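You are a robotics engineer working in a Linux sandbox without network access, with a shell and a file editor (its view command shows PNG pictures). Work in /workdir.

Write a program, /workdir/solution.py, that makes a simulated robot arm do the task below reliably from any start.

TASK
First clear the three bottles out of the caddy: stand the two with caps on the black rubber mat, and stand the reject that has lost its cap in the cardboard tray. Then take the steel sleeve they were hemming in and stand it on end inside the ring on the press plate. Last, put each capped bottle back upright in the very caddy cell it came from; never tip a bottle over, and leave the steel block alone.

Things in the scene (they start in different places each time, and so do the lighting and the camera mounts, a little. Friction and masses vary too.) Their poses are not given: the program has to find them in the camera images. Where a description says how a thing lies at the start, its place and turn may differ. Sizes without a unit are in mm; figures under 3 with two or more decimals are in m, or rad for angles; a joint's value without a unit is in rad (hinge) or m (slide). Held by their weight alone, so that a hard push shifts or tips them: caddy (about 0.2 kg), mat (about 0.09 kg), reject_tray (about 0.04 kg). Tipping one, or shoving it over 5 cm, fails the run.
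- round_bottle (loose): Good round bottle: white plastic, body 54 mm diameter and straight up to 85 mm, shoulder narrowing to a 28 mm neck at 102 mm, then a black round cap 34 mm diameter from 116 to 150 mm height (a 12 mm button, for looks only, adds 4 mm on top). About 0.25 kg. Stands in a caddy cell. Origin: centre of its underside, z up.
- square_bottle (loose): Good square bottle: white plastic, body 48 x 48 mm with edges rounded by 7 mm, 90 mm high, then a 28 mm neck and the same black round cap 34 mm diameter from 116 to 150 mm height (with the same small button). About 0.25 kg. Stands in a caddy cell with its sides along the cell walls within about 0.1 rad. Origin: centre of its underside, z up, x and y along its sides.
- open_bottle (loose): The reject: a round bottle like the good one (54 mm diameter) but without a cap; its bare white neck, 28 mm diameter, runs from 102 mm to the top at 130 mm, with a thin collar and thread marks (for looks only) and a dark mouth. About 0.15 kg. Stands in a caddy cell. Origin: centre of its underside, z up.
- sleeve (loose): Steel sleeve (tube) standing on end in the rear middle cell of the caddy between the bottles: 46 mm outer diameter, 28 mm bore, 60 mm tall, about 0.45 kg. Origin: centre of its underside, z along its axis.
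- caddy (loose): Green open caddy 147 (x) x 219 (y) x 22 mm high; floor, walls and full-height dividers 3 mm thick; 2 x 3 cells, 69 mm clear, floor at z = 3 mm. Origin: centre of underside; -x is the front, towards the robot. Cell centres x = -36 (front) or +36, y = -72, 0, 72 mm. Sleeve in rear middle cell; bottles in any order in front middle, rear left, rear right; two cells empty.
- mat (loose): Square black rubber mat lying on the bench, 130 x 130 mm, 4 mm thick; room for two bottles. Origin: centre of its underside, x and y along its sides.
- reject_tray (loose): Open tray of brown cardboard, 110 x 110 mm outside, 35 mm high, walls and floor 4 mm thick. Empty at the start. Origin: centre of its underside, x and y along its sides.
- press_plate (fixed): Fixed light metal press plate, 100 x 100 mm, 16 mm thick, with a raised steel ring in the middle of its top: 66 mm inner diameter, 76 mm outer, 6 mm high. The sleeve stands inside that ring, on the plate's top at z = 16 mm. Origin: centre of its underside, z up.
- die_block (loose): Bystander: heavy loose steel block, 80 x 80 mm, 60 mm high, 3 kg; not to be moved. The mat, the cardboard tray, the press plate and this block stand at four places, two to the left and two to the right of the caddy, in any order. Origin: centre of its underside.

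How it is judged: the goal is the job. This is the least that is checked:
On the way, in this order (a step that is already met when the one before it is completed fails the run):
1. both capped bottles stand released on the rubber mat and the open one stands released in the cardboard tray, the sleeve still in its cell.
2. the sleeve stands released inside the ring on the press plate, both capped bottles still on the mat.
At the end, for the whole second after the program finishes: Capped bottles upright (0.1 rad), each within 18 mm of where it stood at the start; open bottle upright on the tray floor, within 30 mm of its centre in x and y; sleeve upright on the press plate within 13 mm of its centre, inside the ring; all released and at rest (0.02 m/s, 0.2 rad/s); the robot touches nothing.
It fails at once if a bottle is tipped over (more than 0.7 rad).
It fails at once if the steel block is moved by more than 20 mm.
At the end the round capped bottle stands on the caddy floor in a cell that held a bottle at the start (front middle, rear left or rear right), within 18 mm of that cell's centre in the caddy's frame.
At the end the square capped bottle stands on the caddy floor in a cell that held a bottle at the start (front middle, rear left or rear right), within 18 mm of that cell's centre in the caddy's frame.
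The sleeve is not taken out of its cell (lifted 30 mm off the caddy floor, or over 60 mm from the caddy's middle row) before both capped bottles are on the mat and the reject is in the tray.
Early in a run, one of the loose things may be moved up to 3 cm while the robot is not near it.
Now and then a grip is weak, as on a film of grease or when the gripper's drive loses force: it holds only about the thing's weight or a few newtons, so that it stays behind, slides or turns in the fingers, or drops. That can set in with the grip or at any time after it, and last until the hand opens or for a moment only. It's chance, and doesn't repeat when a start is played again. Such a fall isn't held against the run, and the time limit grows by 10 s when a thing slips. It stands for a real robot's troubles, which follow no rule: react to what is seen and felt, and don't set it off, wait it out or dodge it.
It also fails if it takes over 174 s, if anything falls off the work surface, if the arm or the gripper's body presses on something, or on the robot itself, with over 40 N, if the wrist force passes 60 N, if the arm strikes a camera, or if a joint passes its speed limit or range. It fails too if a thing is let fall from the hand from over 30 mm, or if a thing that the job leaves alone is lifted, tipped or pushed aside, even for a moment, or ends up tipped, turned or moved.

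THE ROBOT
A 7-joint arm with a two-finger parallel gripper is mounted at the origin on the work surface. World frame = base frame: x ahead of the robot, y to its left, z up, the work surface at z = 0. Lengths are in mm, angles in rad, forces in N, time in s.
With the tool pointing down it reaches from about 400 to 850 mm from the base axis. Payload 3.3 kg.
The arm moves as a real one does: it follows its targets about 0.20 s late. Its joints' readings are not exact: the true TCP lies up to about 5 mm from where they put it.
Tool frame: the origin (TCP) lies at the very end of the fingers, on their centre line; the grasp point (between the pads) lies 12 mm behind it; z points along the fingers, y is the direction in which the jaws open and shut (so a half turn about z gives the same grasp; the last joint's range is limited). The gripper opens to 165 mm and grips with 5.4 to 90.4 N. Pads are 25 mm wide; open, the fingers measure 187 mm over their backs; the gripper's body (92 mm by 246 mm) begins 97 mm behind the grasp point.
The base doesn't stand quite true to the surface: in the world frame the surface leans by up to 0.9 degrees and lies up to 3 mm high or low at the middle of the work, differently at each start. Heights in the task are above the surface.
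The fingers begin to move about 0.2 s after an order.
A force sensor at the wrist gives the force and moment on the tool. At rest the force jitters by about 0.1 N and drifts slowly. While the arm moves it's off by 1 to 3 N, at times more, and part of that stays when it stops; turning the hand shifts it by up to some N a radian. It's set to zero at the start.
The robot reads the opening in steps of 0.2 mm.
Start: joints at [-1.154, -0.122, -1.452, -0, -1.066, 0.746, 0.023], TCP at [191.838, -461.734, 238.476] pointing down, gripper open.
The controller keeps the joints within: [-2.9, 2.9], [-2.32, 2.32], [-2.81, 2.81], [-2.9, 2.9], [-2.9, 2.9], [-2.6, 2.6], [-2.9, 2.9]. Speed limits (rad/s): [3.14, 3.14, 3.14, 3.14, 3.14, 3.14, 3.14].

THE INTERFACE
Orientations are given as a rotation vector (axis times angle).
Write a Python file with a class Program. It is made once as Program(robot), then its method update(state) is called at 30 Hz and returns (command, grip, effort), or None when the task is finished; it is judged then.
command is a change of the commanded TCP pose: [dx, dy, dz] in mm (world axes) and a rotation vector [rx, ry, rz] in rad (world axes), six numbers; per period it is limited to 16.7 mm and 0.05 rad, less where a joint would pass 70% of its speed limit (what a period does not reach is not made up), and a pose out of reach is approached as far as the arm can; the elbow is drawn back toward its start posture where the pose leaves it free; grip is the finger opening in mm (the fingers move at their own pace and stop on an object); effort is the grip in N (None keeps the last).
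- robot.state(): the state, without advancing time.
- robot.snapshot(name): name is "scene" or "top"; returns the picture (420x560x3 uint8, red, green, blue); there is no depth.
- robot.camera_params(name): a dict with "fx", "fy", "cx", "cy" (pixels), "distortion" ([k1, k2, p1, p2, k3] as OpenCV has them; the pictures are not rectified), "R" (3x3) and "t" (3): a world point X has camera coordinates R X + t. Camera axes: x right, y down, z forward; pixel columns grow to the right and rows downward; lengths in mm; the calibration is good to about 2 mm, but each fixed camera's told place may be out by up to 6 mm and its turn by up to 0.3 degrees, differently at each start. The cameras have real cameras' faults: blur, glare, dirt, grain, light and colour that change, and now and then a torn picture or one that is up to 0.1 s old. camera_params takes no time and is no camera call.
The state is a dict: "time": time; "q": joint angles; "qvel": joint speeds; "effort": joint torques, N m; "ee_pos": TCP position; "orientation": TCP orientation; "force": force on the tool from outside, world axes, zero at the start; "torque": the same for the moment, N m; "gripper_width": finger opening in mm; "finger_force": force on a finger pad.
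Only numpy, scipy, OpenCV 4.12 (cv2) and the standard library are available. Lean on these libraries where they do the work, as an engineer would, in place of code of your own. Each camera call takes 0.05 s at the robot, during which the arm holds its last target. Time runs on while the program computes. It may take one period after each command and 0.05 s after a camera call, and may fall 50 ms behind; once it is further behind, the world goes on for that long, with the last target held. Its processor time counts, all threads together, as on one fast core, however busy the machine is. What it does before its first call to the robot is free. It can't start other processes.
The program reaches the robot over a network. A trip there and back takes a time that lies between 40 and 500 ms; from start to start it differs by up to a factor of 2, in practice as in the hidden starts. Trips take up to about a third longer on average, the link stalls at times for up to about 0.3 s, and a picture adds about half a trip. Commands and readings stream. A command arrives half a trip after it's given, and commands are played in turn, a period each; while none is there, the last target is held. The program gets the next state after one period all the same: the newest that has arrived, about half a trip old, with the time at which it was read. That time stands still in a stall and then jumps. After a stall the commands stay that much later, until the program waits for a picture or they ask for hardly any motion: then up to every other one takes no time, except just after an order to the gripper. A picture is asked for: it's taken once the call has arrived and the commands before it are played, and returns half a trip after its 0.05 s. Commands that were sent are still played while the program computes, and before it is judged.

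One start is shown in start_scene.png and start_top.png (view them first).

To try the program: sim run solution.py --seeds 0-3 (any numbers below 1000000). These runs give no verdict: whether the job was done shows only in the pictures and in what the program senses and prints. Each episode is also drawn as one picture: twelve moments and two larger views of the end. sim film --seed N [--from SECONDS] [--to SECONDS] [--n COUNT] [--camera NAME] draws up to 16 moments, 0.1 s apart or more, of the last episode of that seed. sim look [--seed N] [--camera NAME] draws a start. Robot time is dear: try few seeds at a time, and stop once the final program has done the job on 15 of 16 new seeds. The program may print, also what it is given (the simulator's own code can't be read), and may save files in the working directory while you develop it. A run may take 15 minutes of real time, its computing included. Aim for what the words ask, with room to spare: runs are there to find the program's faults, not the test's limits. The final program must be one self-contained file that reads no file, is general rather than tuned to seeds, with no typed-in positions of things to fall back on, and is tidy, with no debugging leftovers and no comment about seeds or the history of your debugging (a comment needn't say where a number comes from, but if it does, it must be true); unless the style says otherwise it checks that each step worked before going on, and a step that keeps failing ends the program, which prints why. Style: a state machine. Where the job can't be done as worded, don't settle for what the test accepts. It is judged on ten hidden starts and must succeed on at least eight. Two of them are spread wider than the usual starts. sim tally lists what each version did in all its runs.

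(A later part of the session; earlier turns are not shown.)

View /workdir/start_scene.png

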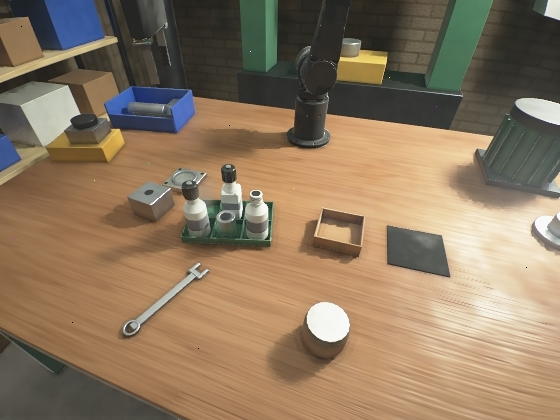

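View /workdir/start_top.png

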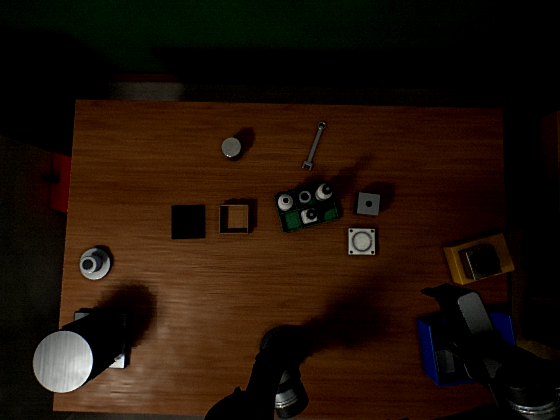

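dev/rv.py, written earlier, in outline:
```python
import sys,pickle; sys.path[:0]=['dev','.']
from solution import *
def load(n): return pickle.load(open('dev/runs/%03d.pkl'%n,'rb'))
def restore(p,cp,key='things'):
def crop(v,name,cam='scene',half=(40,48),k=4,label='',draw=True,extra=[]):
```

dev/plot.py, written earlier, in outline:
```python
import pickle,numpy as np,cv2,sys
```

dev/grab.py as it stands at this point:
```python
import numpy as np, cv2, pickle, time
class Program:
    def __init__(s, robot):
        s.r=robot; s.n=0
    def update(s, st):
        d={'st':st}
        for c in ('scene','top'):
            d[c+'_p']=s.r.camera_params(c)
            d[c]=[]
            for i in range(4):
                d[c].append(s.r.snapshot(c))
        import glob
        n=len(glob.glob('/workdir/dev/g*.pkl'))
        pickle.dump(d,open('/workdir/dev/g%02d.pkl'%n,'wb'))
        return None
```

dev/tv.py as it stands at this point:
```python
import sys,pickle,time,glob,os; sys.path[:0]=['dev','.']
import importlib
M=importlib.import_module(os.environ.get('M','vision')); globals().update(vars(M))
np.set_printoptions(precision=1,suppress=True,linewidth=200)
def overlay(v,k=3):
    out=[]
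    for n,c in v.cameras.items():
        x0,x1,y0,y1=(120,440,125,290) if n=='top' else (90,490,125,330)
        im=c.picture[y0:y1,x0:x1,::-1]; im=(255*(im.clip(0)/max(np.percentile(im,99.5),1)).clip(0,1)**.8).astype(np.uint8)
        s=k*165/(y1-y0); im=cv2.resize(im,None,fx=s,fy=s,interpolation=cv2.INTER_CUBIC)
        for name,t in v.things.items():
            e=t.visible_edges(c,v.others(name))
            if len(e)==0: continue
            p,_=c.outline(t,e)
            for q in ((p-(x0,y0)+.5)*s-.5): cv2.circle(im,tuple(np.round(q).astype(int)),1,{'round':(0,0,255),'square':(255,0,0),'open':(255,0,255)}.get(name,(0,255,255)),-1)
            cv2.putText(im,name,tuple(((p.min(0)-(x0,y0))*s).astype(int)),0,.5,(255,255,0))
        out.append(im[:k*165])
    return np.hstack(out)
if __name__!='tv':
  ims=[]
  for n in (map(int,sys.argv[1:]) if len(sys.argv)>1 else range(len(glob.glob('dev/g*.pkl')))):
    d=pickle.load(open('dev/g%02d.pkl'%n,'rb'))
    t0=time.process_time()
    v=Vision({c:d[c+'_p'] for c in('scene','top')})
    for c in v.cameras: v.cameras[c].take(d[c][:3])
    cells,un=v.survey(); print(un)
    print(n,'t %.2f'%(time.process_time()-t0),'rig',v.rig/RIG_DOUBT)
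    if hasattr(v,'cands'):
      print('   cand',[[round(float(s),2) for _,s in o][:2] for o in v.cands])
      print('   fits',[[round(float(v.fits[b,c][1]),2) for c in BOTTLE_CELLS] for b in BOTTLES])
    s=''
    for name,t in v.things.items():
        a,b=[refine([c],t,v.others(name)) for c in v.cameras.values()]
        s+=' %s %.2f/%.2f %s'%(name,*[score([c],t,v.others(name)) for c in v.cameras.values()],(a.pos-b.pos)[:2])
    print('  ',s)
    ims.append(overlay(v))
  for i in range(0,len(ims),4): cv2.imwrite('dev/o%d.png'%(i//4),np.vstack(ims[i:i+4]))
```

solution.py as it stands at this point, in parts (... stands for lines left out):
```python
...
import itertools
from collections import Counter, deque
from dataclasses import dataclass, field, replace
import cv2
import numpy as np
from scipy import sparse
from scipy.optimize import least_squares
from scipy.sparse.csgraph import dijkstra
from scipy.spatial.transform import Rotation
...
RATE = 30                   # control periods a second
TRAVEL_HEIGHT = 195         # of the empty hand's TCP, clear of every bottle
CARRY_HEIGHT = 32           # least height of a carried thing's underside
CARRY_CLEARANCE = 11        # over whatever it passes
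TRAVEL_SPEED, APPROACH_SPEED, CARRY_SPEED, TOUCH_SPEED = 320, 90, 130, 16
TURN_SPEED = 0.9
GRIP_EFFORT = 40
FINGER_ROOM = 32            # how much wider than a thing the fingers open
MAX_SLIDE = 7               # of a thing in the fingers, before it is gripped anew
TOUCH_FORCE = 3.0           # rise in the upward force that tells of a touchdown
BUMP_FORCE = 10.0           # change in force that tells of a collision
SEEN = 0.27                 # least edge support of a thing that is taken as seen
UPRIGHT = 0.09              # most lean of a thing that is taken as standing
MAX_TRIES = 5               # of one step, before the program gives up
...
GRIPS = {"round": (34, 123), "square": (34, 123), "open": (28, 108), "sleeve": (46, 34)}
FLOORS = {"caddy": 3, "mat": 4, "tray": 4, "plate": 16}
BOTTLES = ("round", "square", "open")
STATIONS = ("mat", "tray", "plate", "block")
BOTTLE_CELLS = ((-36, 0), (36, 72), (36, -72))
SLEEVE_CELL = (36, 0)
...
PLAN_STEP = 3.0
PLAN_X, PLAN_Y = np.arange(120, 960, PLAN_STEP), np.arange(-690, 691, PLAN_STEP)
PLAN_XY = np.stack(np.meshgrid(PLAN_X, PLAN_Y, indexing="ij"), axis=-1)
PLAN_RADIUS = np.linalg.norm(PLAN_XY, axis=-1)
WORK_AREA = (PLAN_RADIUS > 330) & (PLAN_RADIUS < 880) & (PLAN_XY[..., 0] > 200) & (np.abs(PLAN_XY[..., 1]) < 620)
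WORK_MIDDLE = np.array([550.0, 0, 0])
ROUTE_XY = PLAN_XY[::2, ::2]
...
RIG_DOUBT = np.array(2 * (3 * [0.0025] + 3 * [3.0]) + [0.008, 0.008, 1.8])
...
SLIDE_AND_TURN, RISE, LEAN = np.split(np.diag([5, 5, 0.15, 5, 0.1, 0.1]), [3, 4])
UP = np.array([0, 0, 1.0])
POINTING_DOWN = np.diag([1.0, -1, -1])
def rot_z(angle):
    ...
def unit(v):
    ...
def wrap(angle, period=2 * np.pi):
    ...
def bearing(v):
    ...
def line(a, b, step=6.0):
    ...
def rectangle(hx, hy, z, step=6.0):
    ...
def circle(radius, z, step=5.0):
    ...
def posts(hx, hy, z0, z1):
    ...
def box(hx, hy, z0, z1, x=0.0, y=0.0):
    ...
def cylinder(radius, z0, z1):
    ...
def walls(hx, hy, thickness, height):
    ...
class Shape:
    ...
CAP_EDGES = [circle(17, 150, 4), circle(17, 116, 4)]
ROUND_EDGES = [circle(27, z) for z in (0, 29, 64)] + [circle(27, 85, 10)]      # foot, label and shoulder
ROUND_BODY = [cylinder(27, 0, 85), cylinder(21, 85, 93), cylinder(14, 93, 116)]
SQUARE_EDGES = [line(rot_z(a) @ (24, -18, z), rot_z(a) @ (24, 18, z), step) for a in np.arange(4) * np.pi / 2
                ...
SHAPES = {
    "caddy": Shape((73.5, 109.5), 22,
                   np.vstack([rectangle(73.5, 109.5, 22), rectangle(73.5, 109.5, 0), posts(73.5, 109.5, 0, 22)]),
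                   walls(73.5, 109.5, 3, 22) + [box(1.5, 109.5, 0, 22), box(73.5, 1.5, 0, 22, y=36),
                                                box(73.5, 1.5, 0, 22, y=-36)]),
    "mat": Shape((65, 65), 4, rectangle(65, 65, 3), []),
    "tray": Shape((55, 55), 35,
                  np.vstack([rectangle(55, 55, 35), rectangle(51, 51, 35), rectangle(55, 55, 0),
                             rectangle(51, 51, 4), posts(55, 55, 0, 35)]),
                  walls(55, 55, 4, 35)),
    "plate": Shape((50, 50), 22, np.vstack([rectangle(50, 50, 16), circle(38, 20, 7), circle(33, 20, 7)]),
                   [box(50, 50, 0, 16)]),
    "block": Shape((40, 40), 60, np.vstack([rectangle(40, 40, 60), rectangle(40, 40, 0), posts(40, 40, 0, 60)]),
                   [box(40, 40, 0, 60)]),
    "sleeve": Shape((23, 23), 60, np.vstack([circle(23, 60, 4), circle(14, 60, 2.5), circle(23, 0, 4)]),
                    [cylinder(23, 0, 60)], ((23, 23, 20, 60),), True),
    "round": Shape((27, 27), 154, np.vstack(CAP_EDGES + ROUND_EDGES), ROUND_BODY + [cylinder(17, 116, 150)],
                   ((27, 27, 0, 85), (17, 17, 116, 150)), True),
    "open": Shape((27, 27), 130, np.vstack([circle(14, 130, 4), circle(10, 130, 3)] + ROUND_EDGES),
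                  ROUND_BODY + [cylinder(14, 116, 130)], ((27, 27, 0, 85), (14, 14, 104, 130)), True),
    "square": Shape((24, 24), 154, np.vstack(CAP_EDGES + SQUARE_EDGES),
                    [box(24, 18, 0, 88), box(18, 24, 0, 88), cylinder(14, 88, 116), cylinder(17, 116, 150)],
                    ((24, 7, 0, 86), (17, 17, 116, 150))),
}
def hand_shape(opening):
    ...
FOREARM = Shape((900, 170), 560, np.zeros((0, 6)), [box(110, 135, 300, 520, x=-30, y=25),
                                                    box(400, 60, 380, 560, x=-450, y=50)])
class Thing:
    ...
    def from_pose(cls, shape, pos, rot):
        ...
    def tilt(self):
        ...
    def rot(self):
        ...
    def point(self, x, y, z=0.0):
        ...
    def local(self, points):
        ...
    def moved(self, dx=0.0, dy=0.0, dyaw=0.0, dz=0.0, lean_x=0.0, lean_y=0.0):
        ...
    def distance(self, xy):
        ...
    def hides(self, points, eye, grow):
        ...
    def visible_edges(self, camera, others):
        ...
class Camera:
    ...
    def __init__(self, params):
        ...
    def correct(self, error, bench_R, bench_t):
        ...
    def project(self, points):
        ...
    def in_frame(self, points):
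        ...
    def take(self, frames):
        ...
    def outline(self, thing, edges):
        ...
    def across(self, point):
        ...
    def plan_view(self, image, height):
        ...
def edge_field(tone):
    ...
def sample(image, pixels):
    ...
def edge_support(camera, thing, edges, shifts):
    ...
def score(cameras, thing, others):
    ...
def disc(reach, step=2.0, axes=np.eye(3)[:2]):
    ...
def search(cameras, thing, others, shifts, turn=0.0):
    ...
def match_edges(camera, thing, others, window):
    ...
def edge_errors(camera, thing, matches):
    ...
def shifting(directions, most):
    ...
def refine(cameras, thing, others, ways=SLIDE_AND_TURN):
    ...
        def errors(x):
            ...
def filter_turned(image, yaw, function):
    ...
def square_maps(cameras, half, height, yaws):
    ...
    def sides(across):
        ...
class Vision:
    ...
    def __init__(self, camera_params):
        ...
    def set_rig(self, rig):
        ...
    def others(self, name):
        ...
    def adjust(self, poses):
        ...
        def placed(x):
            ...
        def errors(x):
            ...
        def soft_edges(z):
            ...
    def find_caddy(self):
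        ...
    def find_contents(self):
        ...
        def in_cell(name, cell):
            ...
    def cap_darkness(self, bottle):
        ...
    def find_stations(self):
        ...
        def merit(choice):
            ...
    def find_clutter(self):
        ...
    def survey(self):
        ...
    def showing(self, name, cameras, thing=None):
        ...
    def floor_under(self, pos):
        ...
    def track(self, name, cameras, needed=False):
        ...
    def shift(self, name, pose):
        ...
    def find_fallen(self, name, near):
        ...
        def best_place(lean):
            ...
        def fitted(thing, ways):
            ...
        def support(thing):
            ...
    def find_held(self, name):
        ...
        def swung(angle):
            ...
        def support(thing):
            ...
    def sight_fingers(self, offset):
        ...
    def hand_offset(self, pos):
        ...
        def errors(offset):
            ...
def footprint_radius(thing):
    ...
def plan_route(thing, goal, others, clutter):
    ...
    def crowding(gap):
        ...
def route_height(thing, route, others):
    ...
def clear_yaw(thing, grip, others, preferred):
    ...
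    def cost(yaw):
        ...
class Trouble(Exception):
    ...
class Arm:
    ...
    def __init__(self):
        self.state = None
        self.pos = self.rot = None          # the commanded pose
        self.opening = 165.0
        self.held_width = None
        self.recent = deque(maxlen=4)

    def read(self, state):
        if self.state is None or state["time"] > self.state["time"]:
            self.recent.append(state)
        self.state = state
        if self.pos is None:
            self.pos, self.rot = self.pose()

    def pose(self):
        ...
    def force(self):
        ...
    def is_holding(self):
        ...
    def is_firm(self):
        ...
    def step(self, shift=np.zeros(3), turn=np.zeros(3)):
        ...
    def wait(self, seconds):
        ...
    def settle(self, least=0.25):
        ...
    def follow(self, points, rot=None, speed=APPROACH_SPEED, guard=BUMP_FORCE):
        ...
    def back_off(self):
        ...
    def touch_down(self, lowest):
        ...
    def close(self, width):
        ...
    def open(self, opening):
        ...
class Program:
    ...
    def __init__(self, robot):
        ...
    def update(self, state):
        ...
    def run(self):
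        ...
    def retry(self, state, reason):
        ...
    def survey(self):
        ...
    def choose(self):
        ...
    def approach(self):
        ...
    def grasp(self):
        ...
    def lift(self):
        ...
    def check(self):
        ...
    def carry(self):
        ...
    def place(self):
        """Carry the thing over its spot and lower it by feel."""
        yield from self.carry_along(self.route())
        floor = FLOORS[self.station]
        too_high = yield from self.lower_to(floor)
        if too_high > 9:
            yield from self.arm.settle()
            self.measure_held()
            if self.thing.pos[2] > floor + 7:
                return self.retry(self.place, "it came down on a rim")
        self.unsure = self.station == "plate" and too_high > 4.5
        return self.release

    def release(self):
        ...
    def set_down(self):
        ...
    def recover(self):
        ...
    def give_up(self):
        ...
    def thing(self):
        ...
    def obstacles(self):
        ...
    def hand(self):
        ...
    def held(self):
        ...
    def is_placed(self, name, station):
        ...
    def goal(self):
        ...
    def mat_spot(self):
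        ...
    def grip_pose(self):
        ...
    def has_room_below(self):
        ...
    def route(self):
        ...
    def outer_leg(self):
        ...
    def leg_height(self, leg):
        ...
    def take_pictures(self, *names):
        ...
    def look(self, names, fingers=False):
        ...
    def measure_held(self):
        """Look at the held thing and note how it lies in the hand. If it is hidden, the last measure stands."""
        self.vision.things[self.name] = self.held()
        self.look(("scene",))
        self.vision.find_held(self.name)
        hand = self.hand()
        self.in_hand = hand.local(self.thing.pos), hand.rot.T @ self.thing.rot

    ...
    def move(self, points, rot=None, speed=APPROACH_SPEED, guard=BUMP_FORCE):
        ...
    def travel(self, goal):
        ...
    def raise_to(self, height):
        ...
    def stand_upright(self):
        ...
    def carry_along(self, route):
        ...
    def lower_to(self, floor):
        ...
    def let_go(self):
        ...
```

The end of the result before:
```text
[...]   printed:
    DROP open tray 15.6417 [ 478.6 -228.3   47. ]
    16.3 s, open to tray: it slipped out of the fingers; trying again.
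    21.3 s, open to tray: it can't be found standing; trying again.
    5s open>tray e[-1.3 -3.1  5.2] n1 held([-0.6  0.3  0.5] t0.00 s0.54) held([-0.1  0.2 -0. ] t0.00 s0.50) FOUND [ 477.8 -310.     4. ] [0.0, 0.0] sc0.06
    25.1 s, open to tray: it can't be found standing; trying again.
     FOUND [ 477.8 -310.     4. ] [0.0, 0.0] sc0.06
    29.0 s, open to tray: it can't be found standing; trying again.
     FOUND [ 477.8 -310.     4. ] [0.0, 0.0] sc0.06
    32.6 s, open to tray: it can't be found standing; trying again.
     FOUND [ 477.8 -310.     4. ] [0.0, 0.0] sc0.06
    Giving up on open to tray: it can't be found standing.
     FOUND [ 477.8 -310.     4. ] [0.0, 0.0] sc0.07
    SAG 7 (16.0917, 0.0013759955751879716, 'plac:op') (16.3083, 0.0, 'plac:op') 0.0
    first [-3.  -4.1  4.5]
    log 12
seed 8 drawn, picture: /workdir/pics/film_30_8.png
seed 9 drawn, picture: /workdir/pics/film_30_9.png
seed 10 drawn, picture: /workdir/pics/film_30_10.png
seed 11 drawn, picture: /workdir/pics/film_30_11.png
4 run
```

```bash
cd /workdir; sim film --seed 11 --from 15.4 --to 17.2 --n 12; sim film --seed 8 --from 53.4 --to 58 --n 12; python3 - <<'E'
import sys; sys.path[:0]=['dev','.']
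from rv import *
from plot import plot
log,pics,cp=load(13)
log=[l for l in log if 51<l[0]['time']<60]
g=lambda k:np.array([l[0][k] for l in log]); t=g('time'); p=np.array([l[1] for l in log])
plot(t,[('F',g('force').clip(-12,12)),('T',g('torque')),('w',g('gripper_width').clip(0,40)),('ff',g('finger_force')),('z',np.c_[g('ee_pos')[:,2],p[:,2]])],[l[2] for l in log],'dev/p.png',1400,150)
E
ls -t pics | head -2
```

```text
picture: /workdir/pics/part_0_11.png
picture: /workdir/pics/part_1_8.png
part_1_8.png
part_0_11.png
```

View /workdir/pics/part_0_11.png

View /workdir/pics/part_1_8.png

View /workdir/dev/p.png

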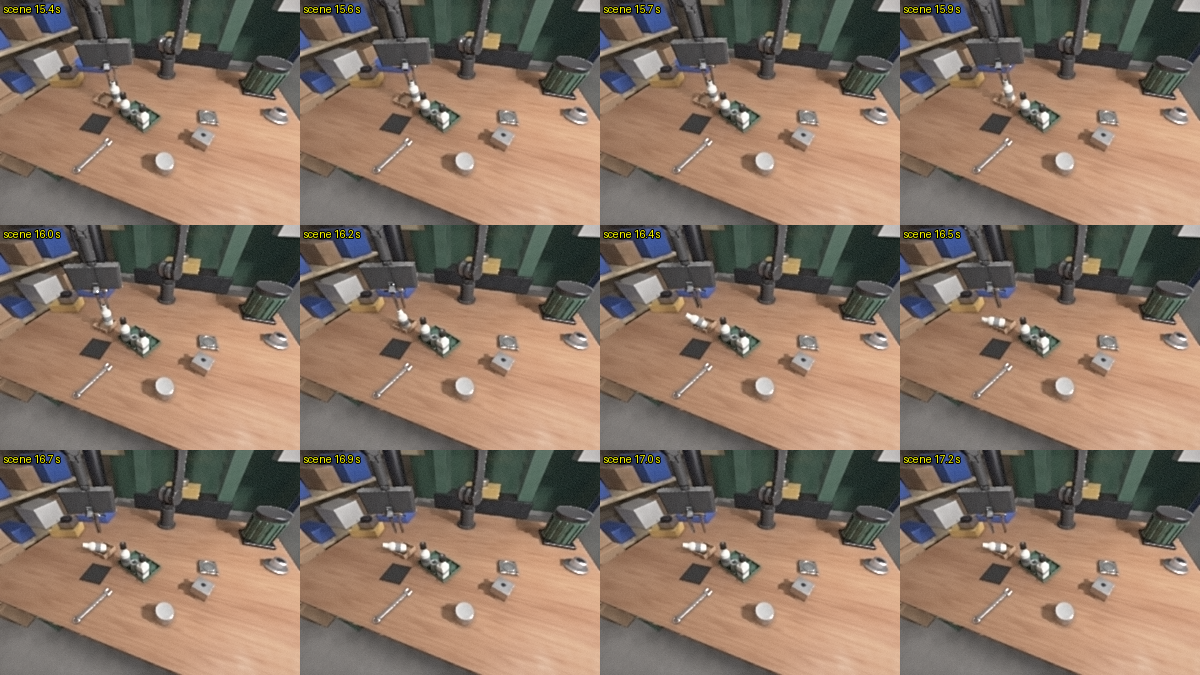

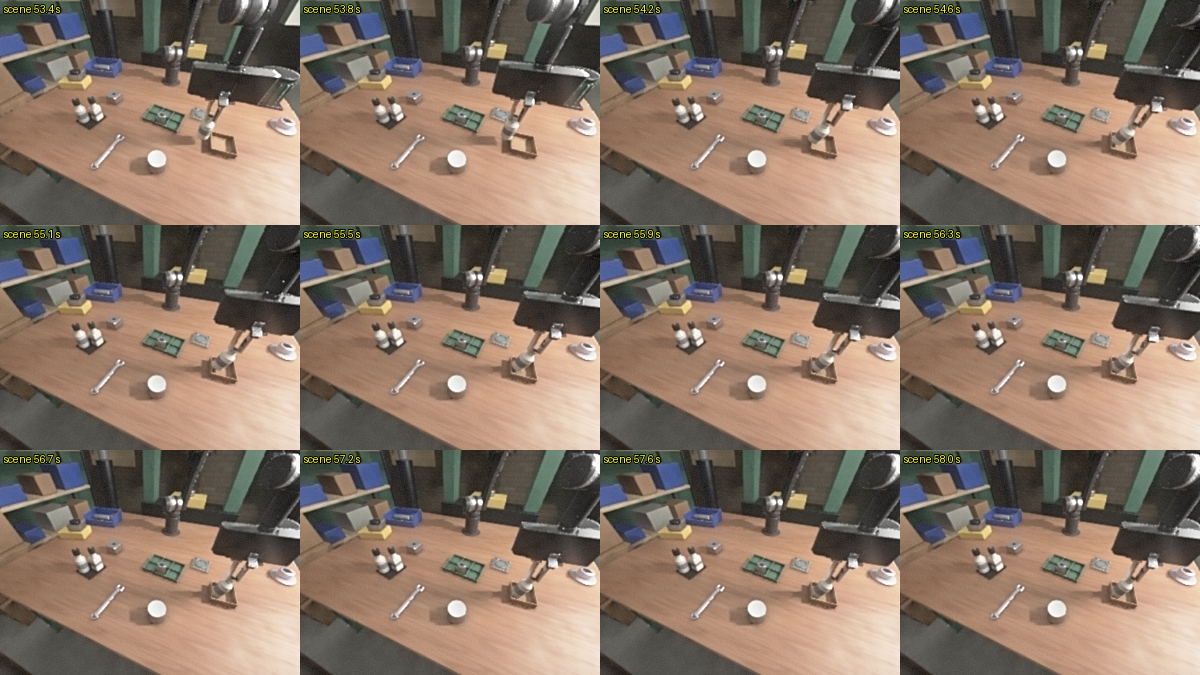

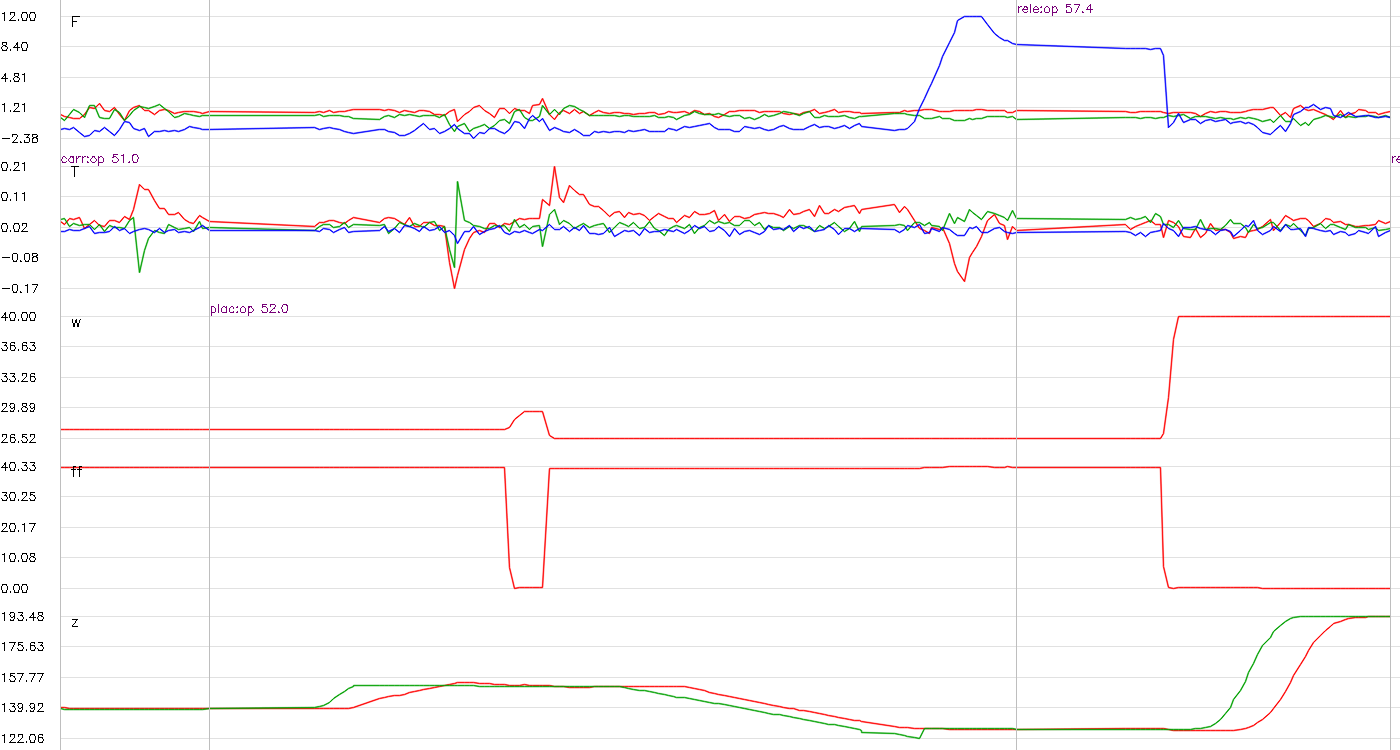

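```bash
cd /workdir; python3 - <<'E'
s=open('solution.py').read()
def rep(a,b):
    global s
    assert a in s,a
    s=s.replace(a,b)
rep('''        floor = FLOORS[self.station]
        too_high''','''        if self.arm.faltered:
            self.measure_held()
            if self.thing.tilt > UPRIGHT or np.linalg.norm((self.thing.pos - self.goal().pos)[:2]) > 6:
                return self.retry(self.place, "it shifted in the fingers")
        floor = FLOORS[self.station]
        too_high''')
rep('''            if self.thing.pos[2] > floor + 7:
                return self.retry(self.place, "it came down on a rim")''','''            if self.thing.pos[2] > floor + 7 or self.thing.tilt > UPRIGHT:
                return self.retry(self.place, "it didn't come down flat on the floor")''')
rep('''        self.held_width = None
        self.recent''','''        self.held_width = None
        self.faltered = False               # the pads' force has dipped since this was last cleared
        self.recent''')
rep('''        self.state = state
''','''        self.state = state
        self.faltered |= self.is_holding() and not self.is_firm()
''')
rep('''        self.vision.things[self.name] = self.held()
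        self.look(("scene",))
''','''        self.vision.things[self.name] = self.held()
        self.arm.faltered = False
        self.look(("scene",))
''')
open('solution.py','w').write(s)
E
sed -i 's/range(4)/range(3)/' dev/grab.py; sim run dev/grab.py --seeds 12-35 | grep -c "ran"
cat > dev/tr.py <<'E'
import sys,pickle,glob,time; sys.path[:0]=['dev','.']
from rv import *
ims=[]
for n in range(int(sys.argv[1]),int(sys.argv[2])):
    d=pickle.load(open('dev/g%02d.pkl'%n,'rb'))
    class R: camera_params=staticmethod(lambda c:d[c+'_p'])
    P=Program(R); v=P.vision
    for c in v.cameras: v.cameras[c].take(d[c][:3])
    P.cells,un=v.survey()
    cad=v.things['caddy']
    print(n,un,'caddy',cad.pos[:2].round(),round(cad.yaw,2),' '.join('%s %.2f/%.2f'%(k[:3],*[score([c],t,v.others(k)) for c in v.cameras.values()]) for k,t in v.things.items()),'rig%.1f'%np.abs(v.rig/RIG_DOUBT).max(),end=' h ')
    im=v.cameras['top'].plan_view(v.cameras['top'].picture,10); im=(255*(im.clip(0)/np.percentile(im,99)).clip(0,1)**.7).astype(np.uint8)[:,:,::-1].copy()
    im[::2,::2][v.clutter]=(255,0,255)
    px=lambda p:((np.array(p)[...,1::-1]-(PLAN_Y[0],PLAN_X[0]))/3).round().astype(np.int32)
    for k,t in v.things.items():
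        h=t.shape.half; col={'round':(0,0,255),'square':(255,0,0),'open':(255,0,255),'mat':(255,255,0),'tray':(0,255,255),'plate':(0,255,0)}.get(k,(255,255,255))
        if t.shape.round: cv2.circle(im,tuple(px(t.pos)),int(h[0]/3),col)
        else: cv2.polylines(im,[px([t.point(a*h[0],b*h[1]) for a,b in((1,1),(1,-1),(-1,-1),(-1,1))])],True,col)
    ff=sorted(BOTTLES,key=P.cells.get)
    for P.name,P.station in [(b,'tray' if b=='open' else 'mat') for b in ff]+[('sleeve','plate')]+[(b,'caddy') for b in ff[::-1] if b!='open']:
        P.hand=lambda:P.grip_pose(); g=P.goal(); r=plan_route(P.thing,g.pos,P.obstacles(),v.clutter)
        gap=min(o.distance(r).min()-footprint_radius(P.thing) for o in P.obstacles() if o.shape.height>40)
        print('%d(%d)'%(P.leg_height(r),gap),end=' ')
        cv2.polylines(im,[px(r)],False,(255,255,255) if P.station!='caddy' else (255,128,0)); v.things[P.name]=g
    print(); im=im[::-1,::-1].copy(); cv2.putText(im,str(n),(5,15),0,.5,(255,255,0)); ims.append(im)
sheet(ims,4)
E
export OMP_NUM_THREADS=1 OPENBLAS_NUM_THREADS=1; python3 dev/tr.py 12 36
```

View /workdir/dev/z.png

```text
24
12 [] caddy [548. -21.] 0.19 cad 0.53/0.42 rou 0.52/0.72 squ 0.54/0.52 ope 0.56/0.60 sle 0.67/0.69 mat 0.76/0.81 tra 0.42/0.46 pla 0.45/0.44 blo 0.60/0.49 rig1.1 h 33(23) 33(17) 46(22) 33(30) 33(18) 33(40) 
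13 [] caddy [584. 151.] -0.3 cad 0.53/0.48 rou 0.48/0.61 squ 0.57/0.52 ope 0.61/0.54 sle 0.70/0.67 mat 0.79/0.81 tra 0.52/0.49 pla 0.42/0.51 blo 0.57/0.52 rig1.0 h 33(20) 46(19) 33(18) 33(61) 33(18) 33(24) 
14 [] caddy [660.   7.] 0.08 cad 0.59/0.48 rou 0.61/0.57 squ 0.62/0.51 ope 0.62/0.47 sle 0.65/0.62 mat 0.76/0.81 tra 0.44/0.54 pla 0.46/0.49 blo 0.55/0.48 rig1.6 h 33(23) 33(17) 46(25) 33(116) 33(18) 33(40) 
15 [] caddy [601.  72.] -0.31 cad 0.61/0.43 rou 0.61/0.55 squ 0.61/0.59 ope 0.54/0.55 sle 0.61/0.63 mat 0.77/0.79 tra 0.45/0.53 pla 0.54/0.56 blo 0.57/0.58 rig1.2 h 46(18) 33(23) 33(18) 33(216) 33(20) 33(85) 
16 [] caddy [525. -53.] -0.01 cad 0.53/0.49 rou 0.54/0.70 squ 0.59/0.58 ope 0.59/0.57 sle 0.49/0.67 mat 0.76/0.81 tra 0.38/0.53 pla 0.36/0.41 blo 0.57/0.43 rig1.2 h 33(25) 46(21) 33(18) 33(79) 33(18) 33(40) 
17 [] caddy [481. 132.] 0.41 cad 0.49/0.43 rou 0.46/0.67 squ 0.58/0.67 ope 0.55/0.52 sle 0.63/0.64 mat 0.79/0.81 tra 0.43/0.47 pla 0.42/0.48 blo 0.61/0.55 rig1.5 h 33(24) 33(17) 46(23) 33(81) 33(18) 33(40) 
18 [] caddy [ 594. -148.] -0.45 cad 0.50/0.55 rou 0.47/0.58 squ 0.61/0.56 ope 0.57/0.55 sle 0.66/0.62 mat 0.76/0.81 tra 0.61/0.48 pla 0.49/0.50 blo 0.50/0.58 rig1.3 h 33(15) 33(21) 46(24) 33(131) 33(24) 33(43) 
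19 [] caddy [550. -36.] -0.67 cad 0.46/0.54 rou 0.49/0.63 squ 0.59/0.69 ope 0.57/0.61 sle 0.63/0.68 mat 0.77/0.81 tra 0.48/0.44 pla 0.44/0.60 blo 0.57/0.58 rig1.1 h 33(17) 33(23) 46(20) 33(72) 33(25) 33(23) 
20 [] caddy [ 548. -112.] 0.17 cad 0.61/0.55 rou 0.46/0.62 squ 0.58/0.61 ope 0.49/0.60 sle 0.58/0.66 mat 0.73/0.82 tra 0.52/0.50 pla 0.56/0.53 blo 0.53/0.55 rig1.4 h 46(21) 33(21) 33(18) 33(70) 33(18) 33(42) 
21 [] caddy [642. -70.] -0.21 cad 0.51/0.48 rou 0.45/0.57 squ 0.55/0.58 ope 0.51/0.58 sle 0.62/0.65 mat 0.75/0.80 tra 0.44/0.44 pla 0.44/0.61 blo 0.51/0.56 rig0.9 h 46(22) 33(23) 33(15) 33(110) 33(18) 33(76) 
22 [] caddy [611. -35.] 0.1 cad 0.61/0.56 rou 0.51/0.62 squ 0.57/0.49 ope 0.51/0.59 sle 0.58/0.57 mat 0.77/0.82 tra 0.54/0.46 pla 0.44/0.44 blo 0.57/0.45 rig0.8 h 46(21) 33(22) 33(13) 33(51) 33(18) 33(22) 
23 [] caddy [622.  80.] 0.18 cad 0.60/0.54 rou 0.62/0.57 squ 0.62/0.60 ope 0.61/0.56 sle 0.65/0.64 mat 0.75/0.81 tra 0.57/0.53 pla 0.51/0.46 blo 0.56/0.60 rig1.1 h 33(20) 33(15) 46(18) 33(190) 33(15) 33(43) 
24 [] caddy [581. -69.] 0.19 cad 0.62/0.59 rou 0.60/0.60 squ 0.54/0.59 ope 0.50/0.51 sle 0.61/0.66 mat 0.77/0.81 tra 0.60/0.49 pla 0.46/0.50 blo 0.59/0.56 rig1.2 h 33(17) 46(23) 33(19) 33(243) 33(19) 33(29) 
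25 [] caddy [563.  40.] -0.21 cad 0.52/0.43 rou 0.55/0.63 squ 0.57/0.57 ope 0.56/0.53 sle 0.55/0.67 mat 0.77/0.80 tra 0.42/0.48 pla 0.40/0.51 blo 0.60/0.44 rig1.0 h 33(21) 33(16) 46(24) 33(22) 33(18) 33(40) 
26 [] caddy [565.  78.] 0.33 cad 0.62/0.48 rou 0.54/0.60 squ 0.38/0.56 ope 0.47/0.58 sle 0.60/0.61 mat 0.78/0.80 tra 0.61/0.47 pla 0.54/0.49 blo 0.51/0.51 rig1.1 h 46(26) 33(23) 33(17) 33(161) 33(18) 33(26) 
27 [] caddy [578. -23.] -0.11 cad 0.55/0.52 rou 0.54/0.64 squ 0.55/0.59 ope 0.59/0.53 sle 0.60/0.67 mat 0.79/0.81 tra 0.52/0.48 pla 0.44/0.44 blo 0.53/0.47 rig1.6 h 33(19) 33(18) 46(21) 33(80) 33(18) 33(43) 
28 [] caddy [574.  -5.] -0.5 cad 0.46/0.53 rou 0.57/0.53 squ 0.58/0.55 ope 0.48/0.59 sle 0.68/0.63 mat 0.77/0.70 tra 0.56/0.39 pla 0.45/0.51 blo 0.64/0.48 rig0.8 h 33(15) 46(21) 33(18) 33(86) 33(18) 33(43) 
29 [] caddy [618. 116.] 0.39 cad 0.55/0.37 rou 0.59/0.50 squ 0.53/0.50 ope 0.63/0.44 sle 0.61/0.56 mat 0.27/0.80 tra 0.61/0.43 pla 0.29/0.50 blo 0.52/0.50 rig0.8 h 33(23) 33(14) 46(20) 33(123) 33(18) 33(40) 
30 [] caddy [632. -64.] 0.07 cad 0.60/0.47 rou 0.59/0.56 squ 0.54/0.54 ope 0.50/0.52 sle 0.62/0.60 mat 0.78/0.79 tra 0.60/0.48 pla 0.58/0.53 blo 0.55/0.45 rig1.7 h 33(22) 46(18) 33(18) 33(189) 33(18) 33(40) 
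31 [] caddy [503. -55.] -0.14 cad 0.57/0.50 rou 0.59/0.66 squ 0.57/0.62 ope 0.47/0.62 sle 0.66/0.72 mat 0.78/0.81 tra 0.38/0.53 pla 0.45/0.48 blo 0.57/0.54 rig1.6 h 46(24) 33(19) 33(15) 33(47) 33(15) 33(85) 
32 [] caddy [486.  78.] -0.08 cad 0.62/0.49 rou 0.52/0.13 squ 0.55/0.09 ope 0.53/0.06 sle 0.53/0.05 mat 0.76/0.32 tra 0.35/0.36 pla 0.29/0.52 blo 0.60/0.26 rig1.1 h 33(20) 33(18) 46(20) 33(59) 33(18) 33(23) 
33 [] caddy [524. -68.] -0.03 cad 0.55/0.56 rou 0.54/0.73 squ 0.50/0.60 ope 0.55/0.62 sle 0.60/0.70 mat 0.76/0.81 tra 0.46/0.48 pla 0.55/0.61 blo 0.53/0.52 rig0.7 h 33(23) 33(18) 46(22) 33(59) 33(18) 33(40) 
34 [] caddy [512. -40.] -0.22 cad 0.52/0.57 rou 0.52/0.73 squ 0.51/0.57 ope 0.59/0.61 sle 0.55/0.69 mat 0.73/0.81 tra 0.54/0.50 pla 0.54/0.58 blo 0.49/0.50 rig1.2 h 33(22) 33(18) 46(18) 33(77) 33(18) 33(22) 
35 [] caddy [611. -37.] -0.12 cad 0.60/0.54 rou 0.52/0.61 squ 0.58/0.54 ope 0.59/0.52 sle 0.60/0.62 mat 0.76/0.80 tra 0.56/0.52 pla 0.58/0.56 blo 0.52/0.48 rig0.8 h 33(15) 33(19) 46(22) 33(240) 33(19) 33(43)
```

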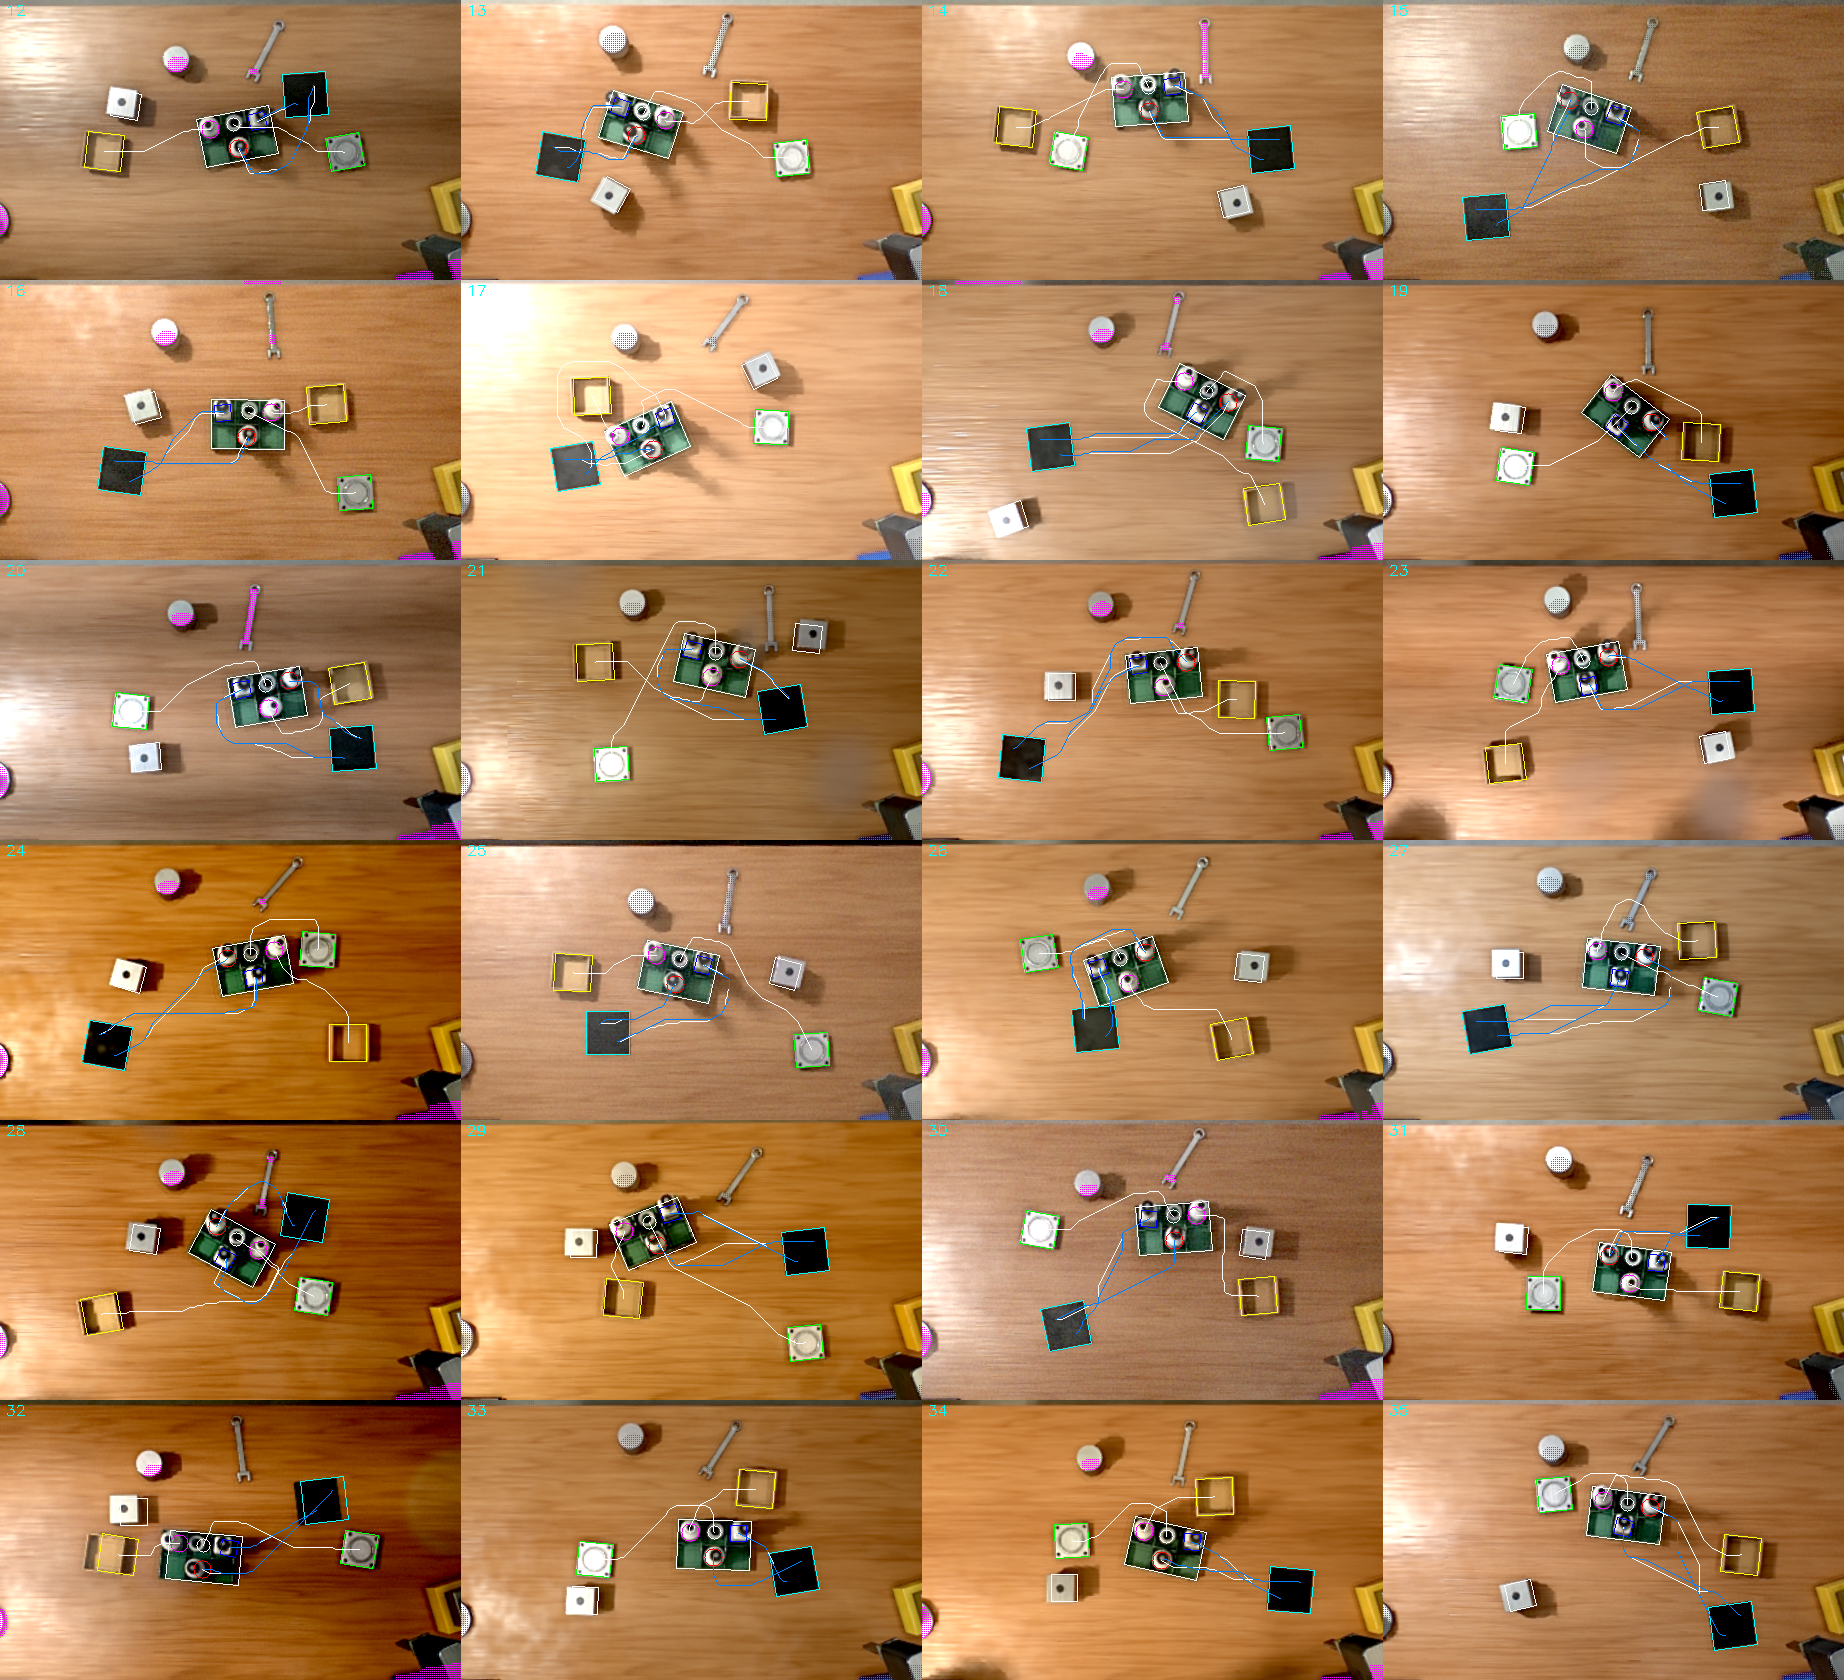

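```bash
cd /workdir; M=solution python3 dev/tv.py 29 32; python3 - <<'E'
import pickle,cv2,numpy as np
a=cv2.imread('dev/o0.png')
d=pickle.load(open('dev/g32.pkl','rb')); e=pickle.load(open('dev/g29.pkl','rb'))
r=[cv2.resize(np.hstack([f[100:330,60:500,::-1] for f in x]),(a.shape[1],335)) for x in (d['top'],e['scene'])]
cv2.imwrite('dev/z.png',np.vstack([a]+r))
E
```

View /workdir/dev/z.png

```text
[]
29 t 3.28 rig [-0.4 -0.4 -0.  -0.7 -0.   0.3 -0.8  0.   0.2  0.7  0.   0.5 -0.6  0.1 -0.4]
    caddy 0.55/0.37 [2.7 4.9] round 0.59/0.50 [-4.3 -1.5] square 0.53/0.50 [-3.4 -2.8] open 0.63/0.44 [-2.4 -0.8] sleeve 0.61/0.56 [-2.5 -2.1] mat 0.27/0.80 [-5.  -4.7] tray 0.61/0.43 [-2.7  0.5] plate 0.29/0.50 [-4.6 -2.7] block 0.52/0.50 [-0.9 -0.9]
[]
32 t 2.77 rig [ 0.1  0.1 -0.3  0.5 -1.  -0.2  0.7  1.1  0.6 -0.5  1.  -0.5 -0.7 -0.7  0.4]
    caddy 0.62/0.49 [1.3 1.8] round 0.52/0.13 [-0.4 -1.2] square 0.55/0.09 [-4.4  4.8] open 0.53/0.06 [-1.6  5.1] sleeve 0.53/0.05 [ 0.3 -5. ] mat 0.76/0.32 [-1.2 -0.3] tray 0.35/0.36 [-1.7 -0.2] plate 0.29/0.52 [2.7 0.7] block 0.60/0.26 [-1.7  1.4]
```

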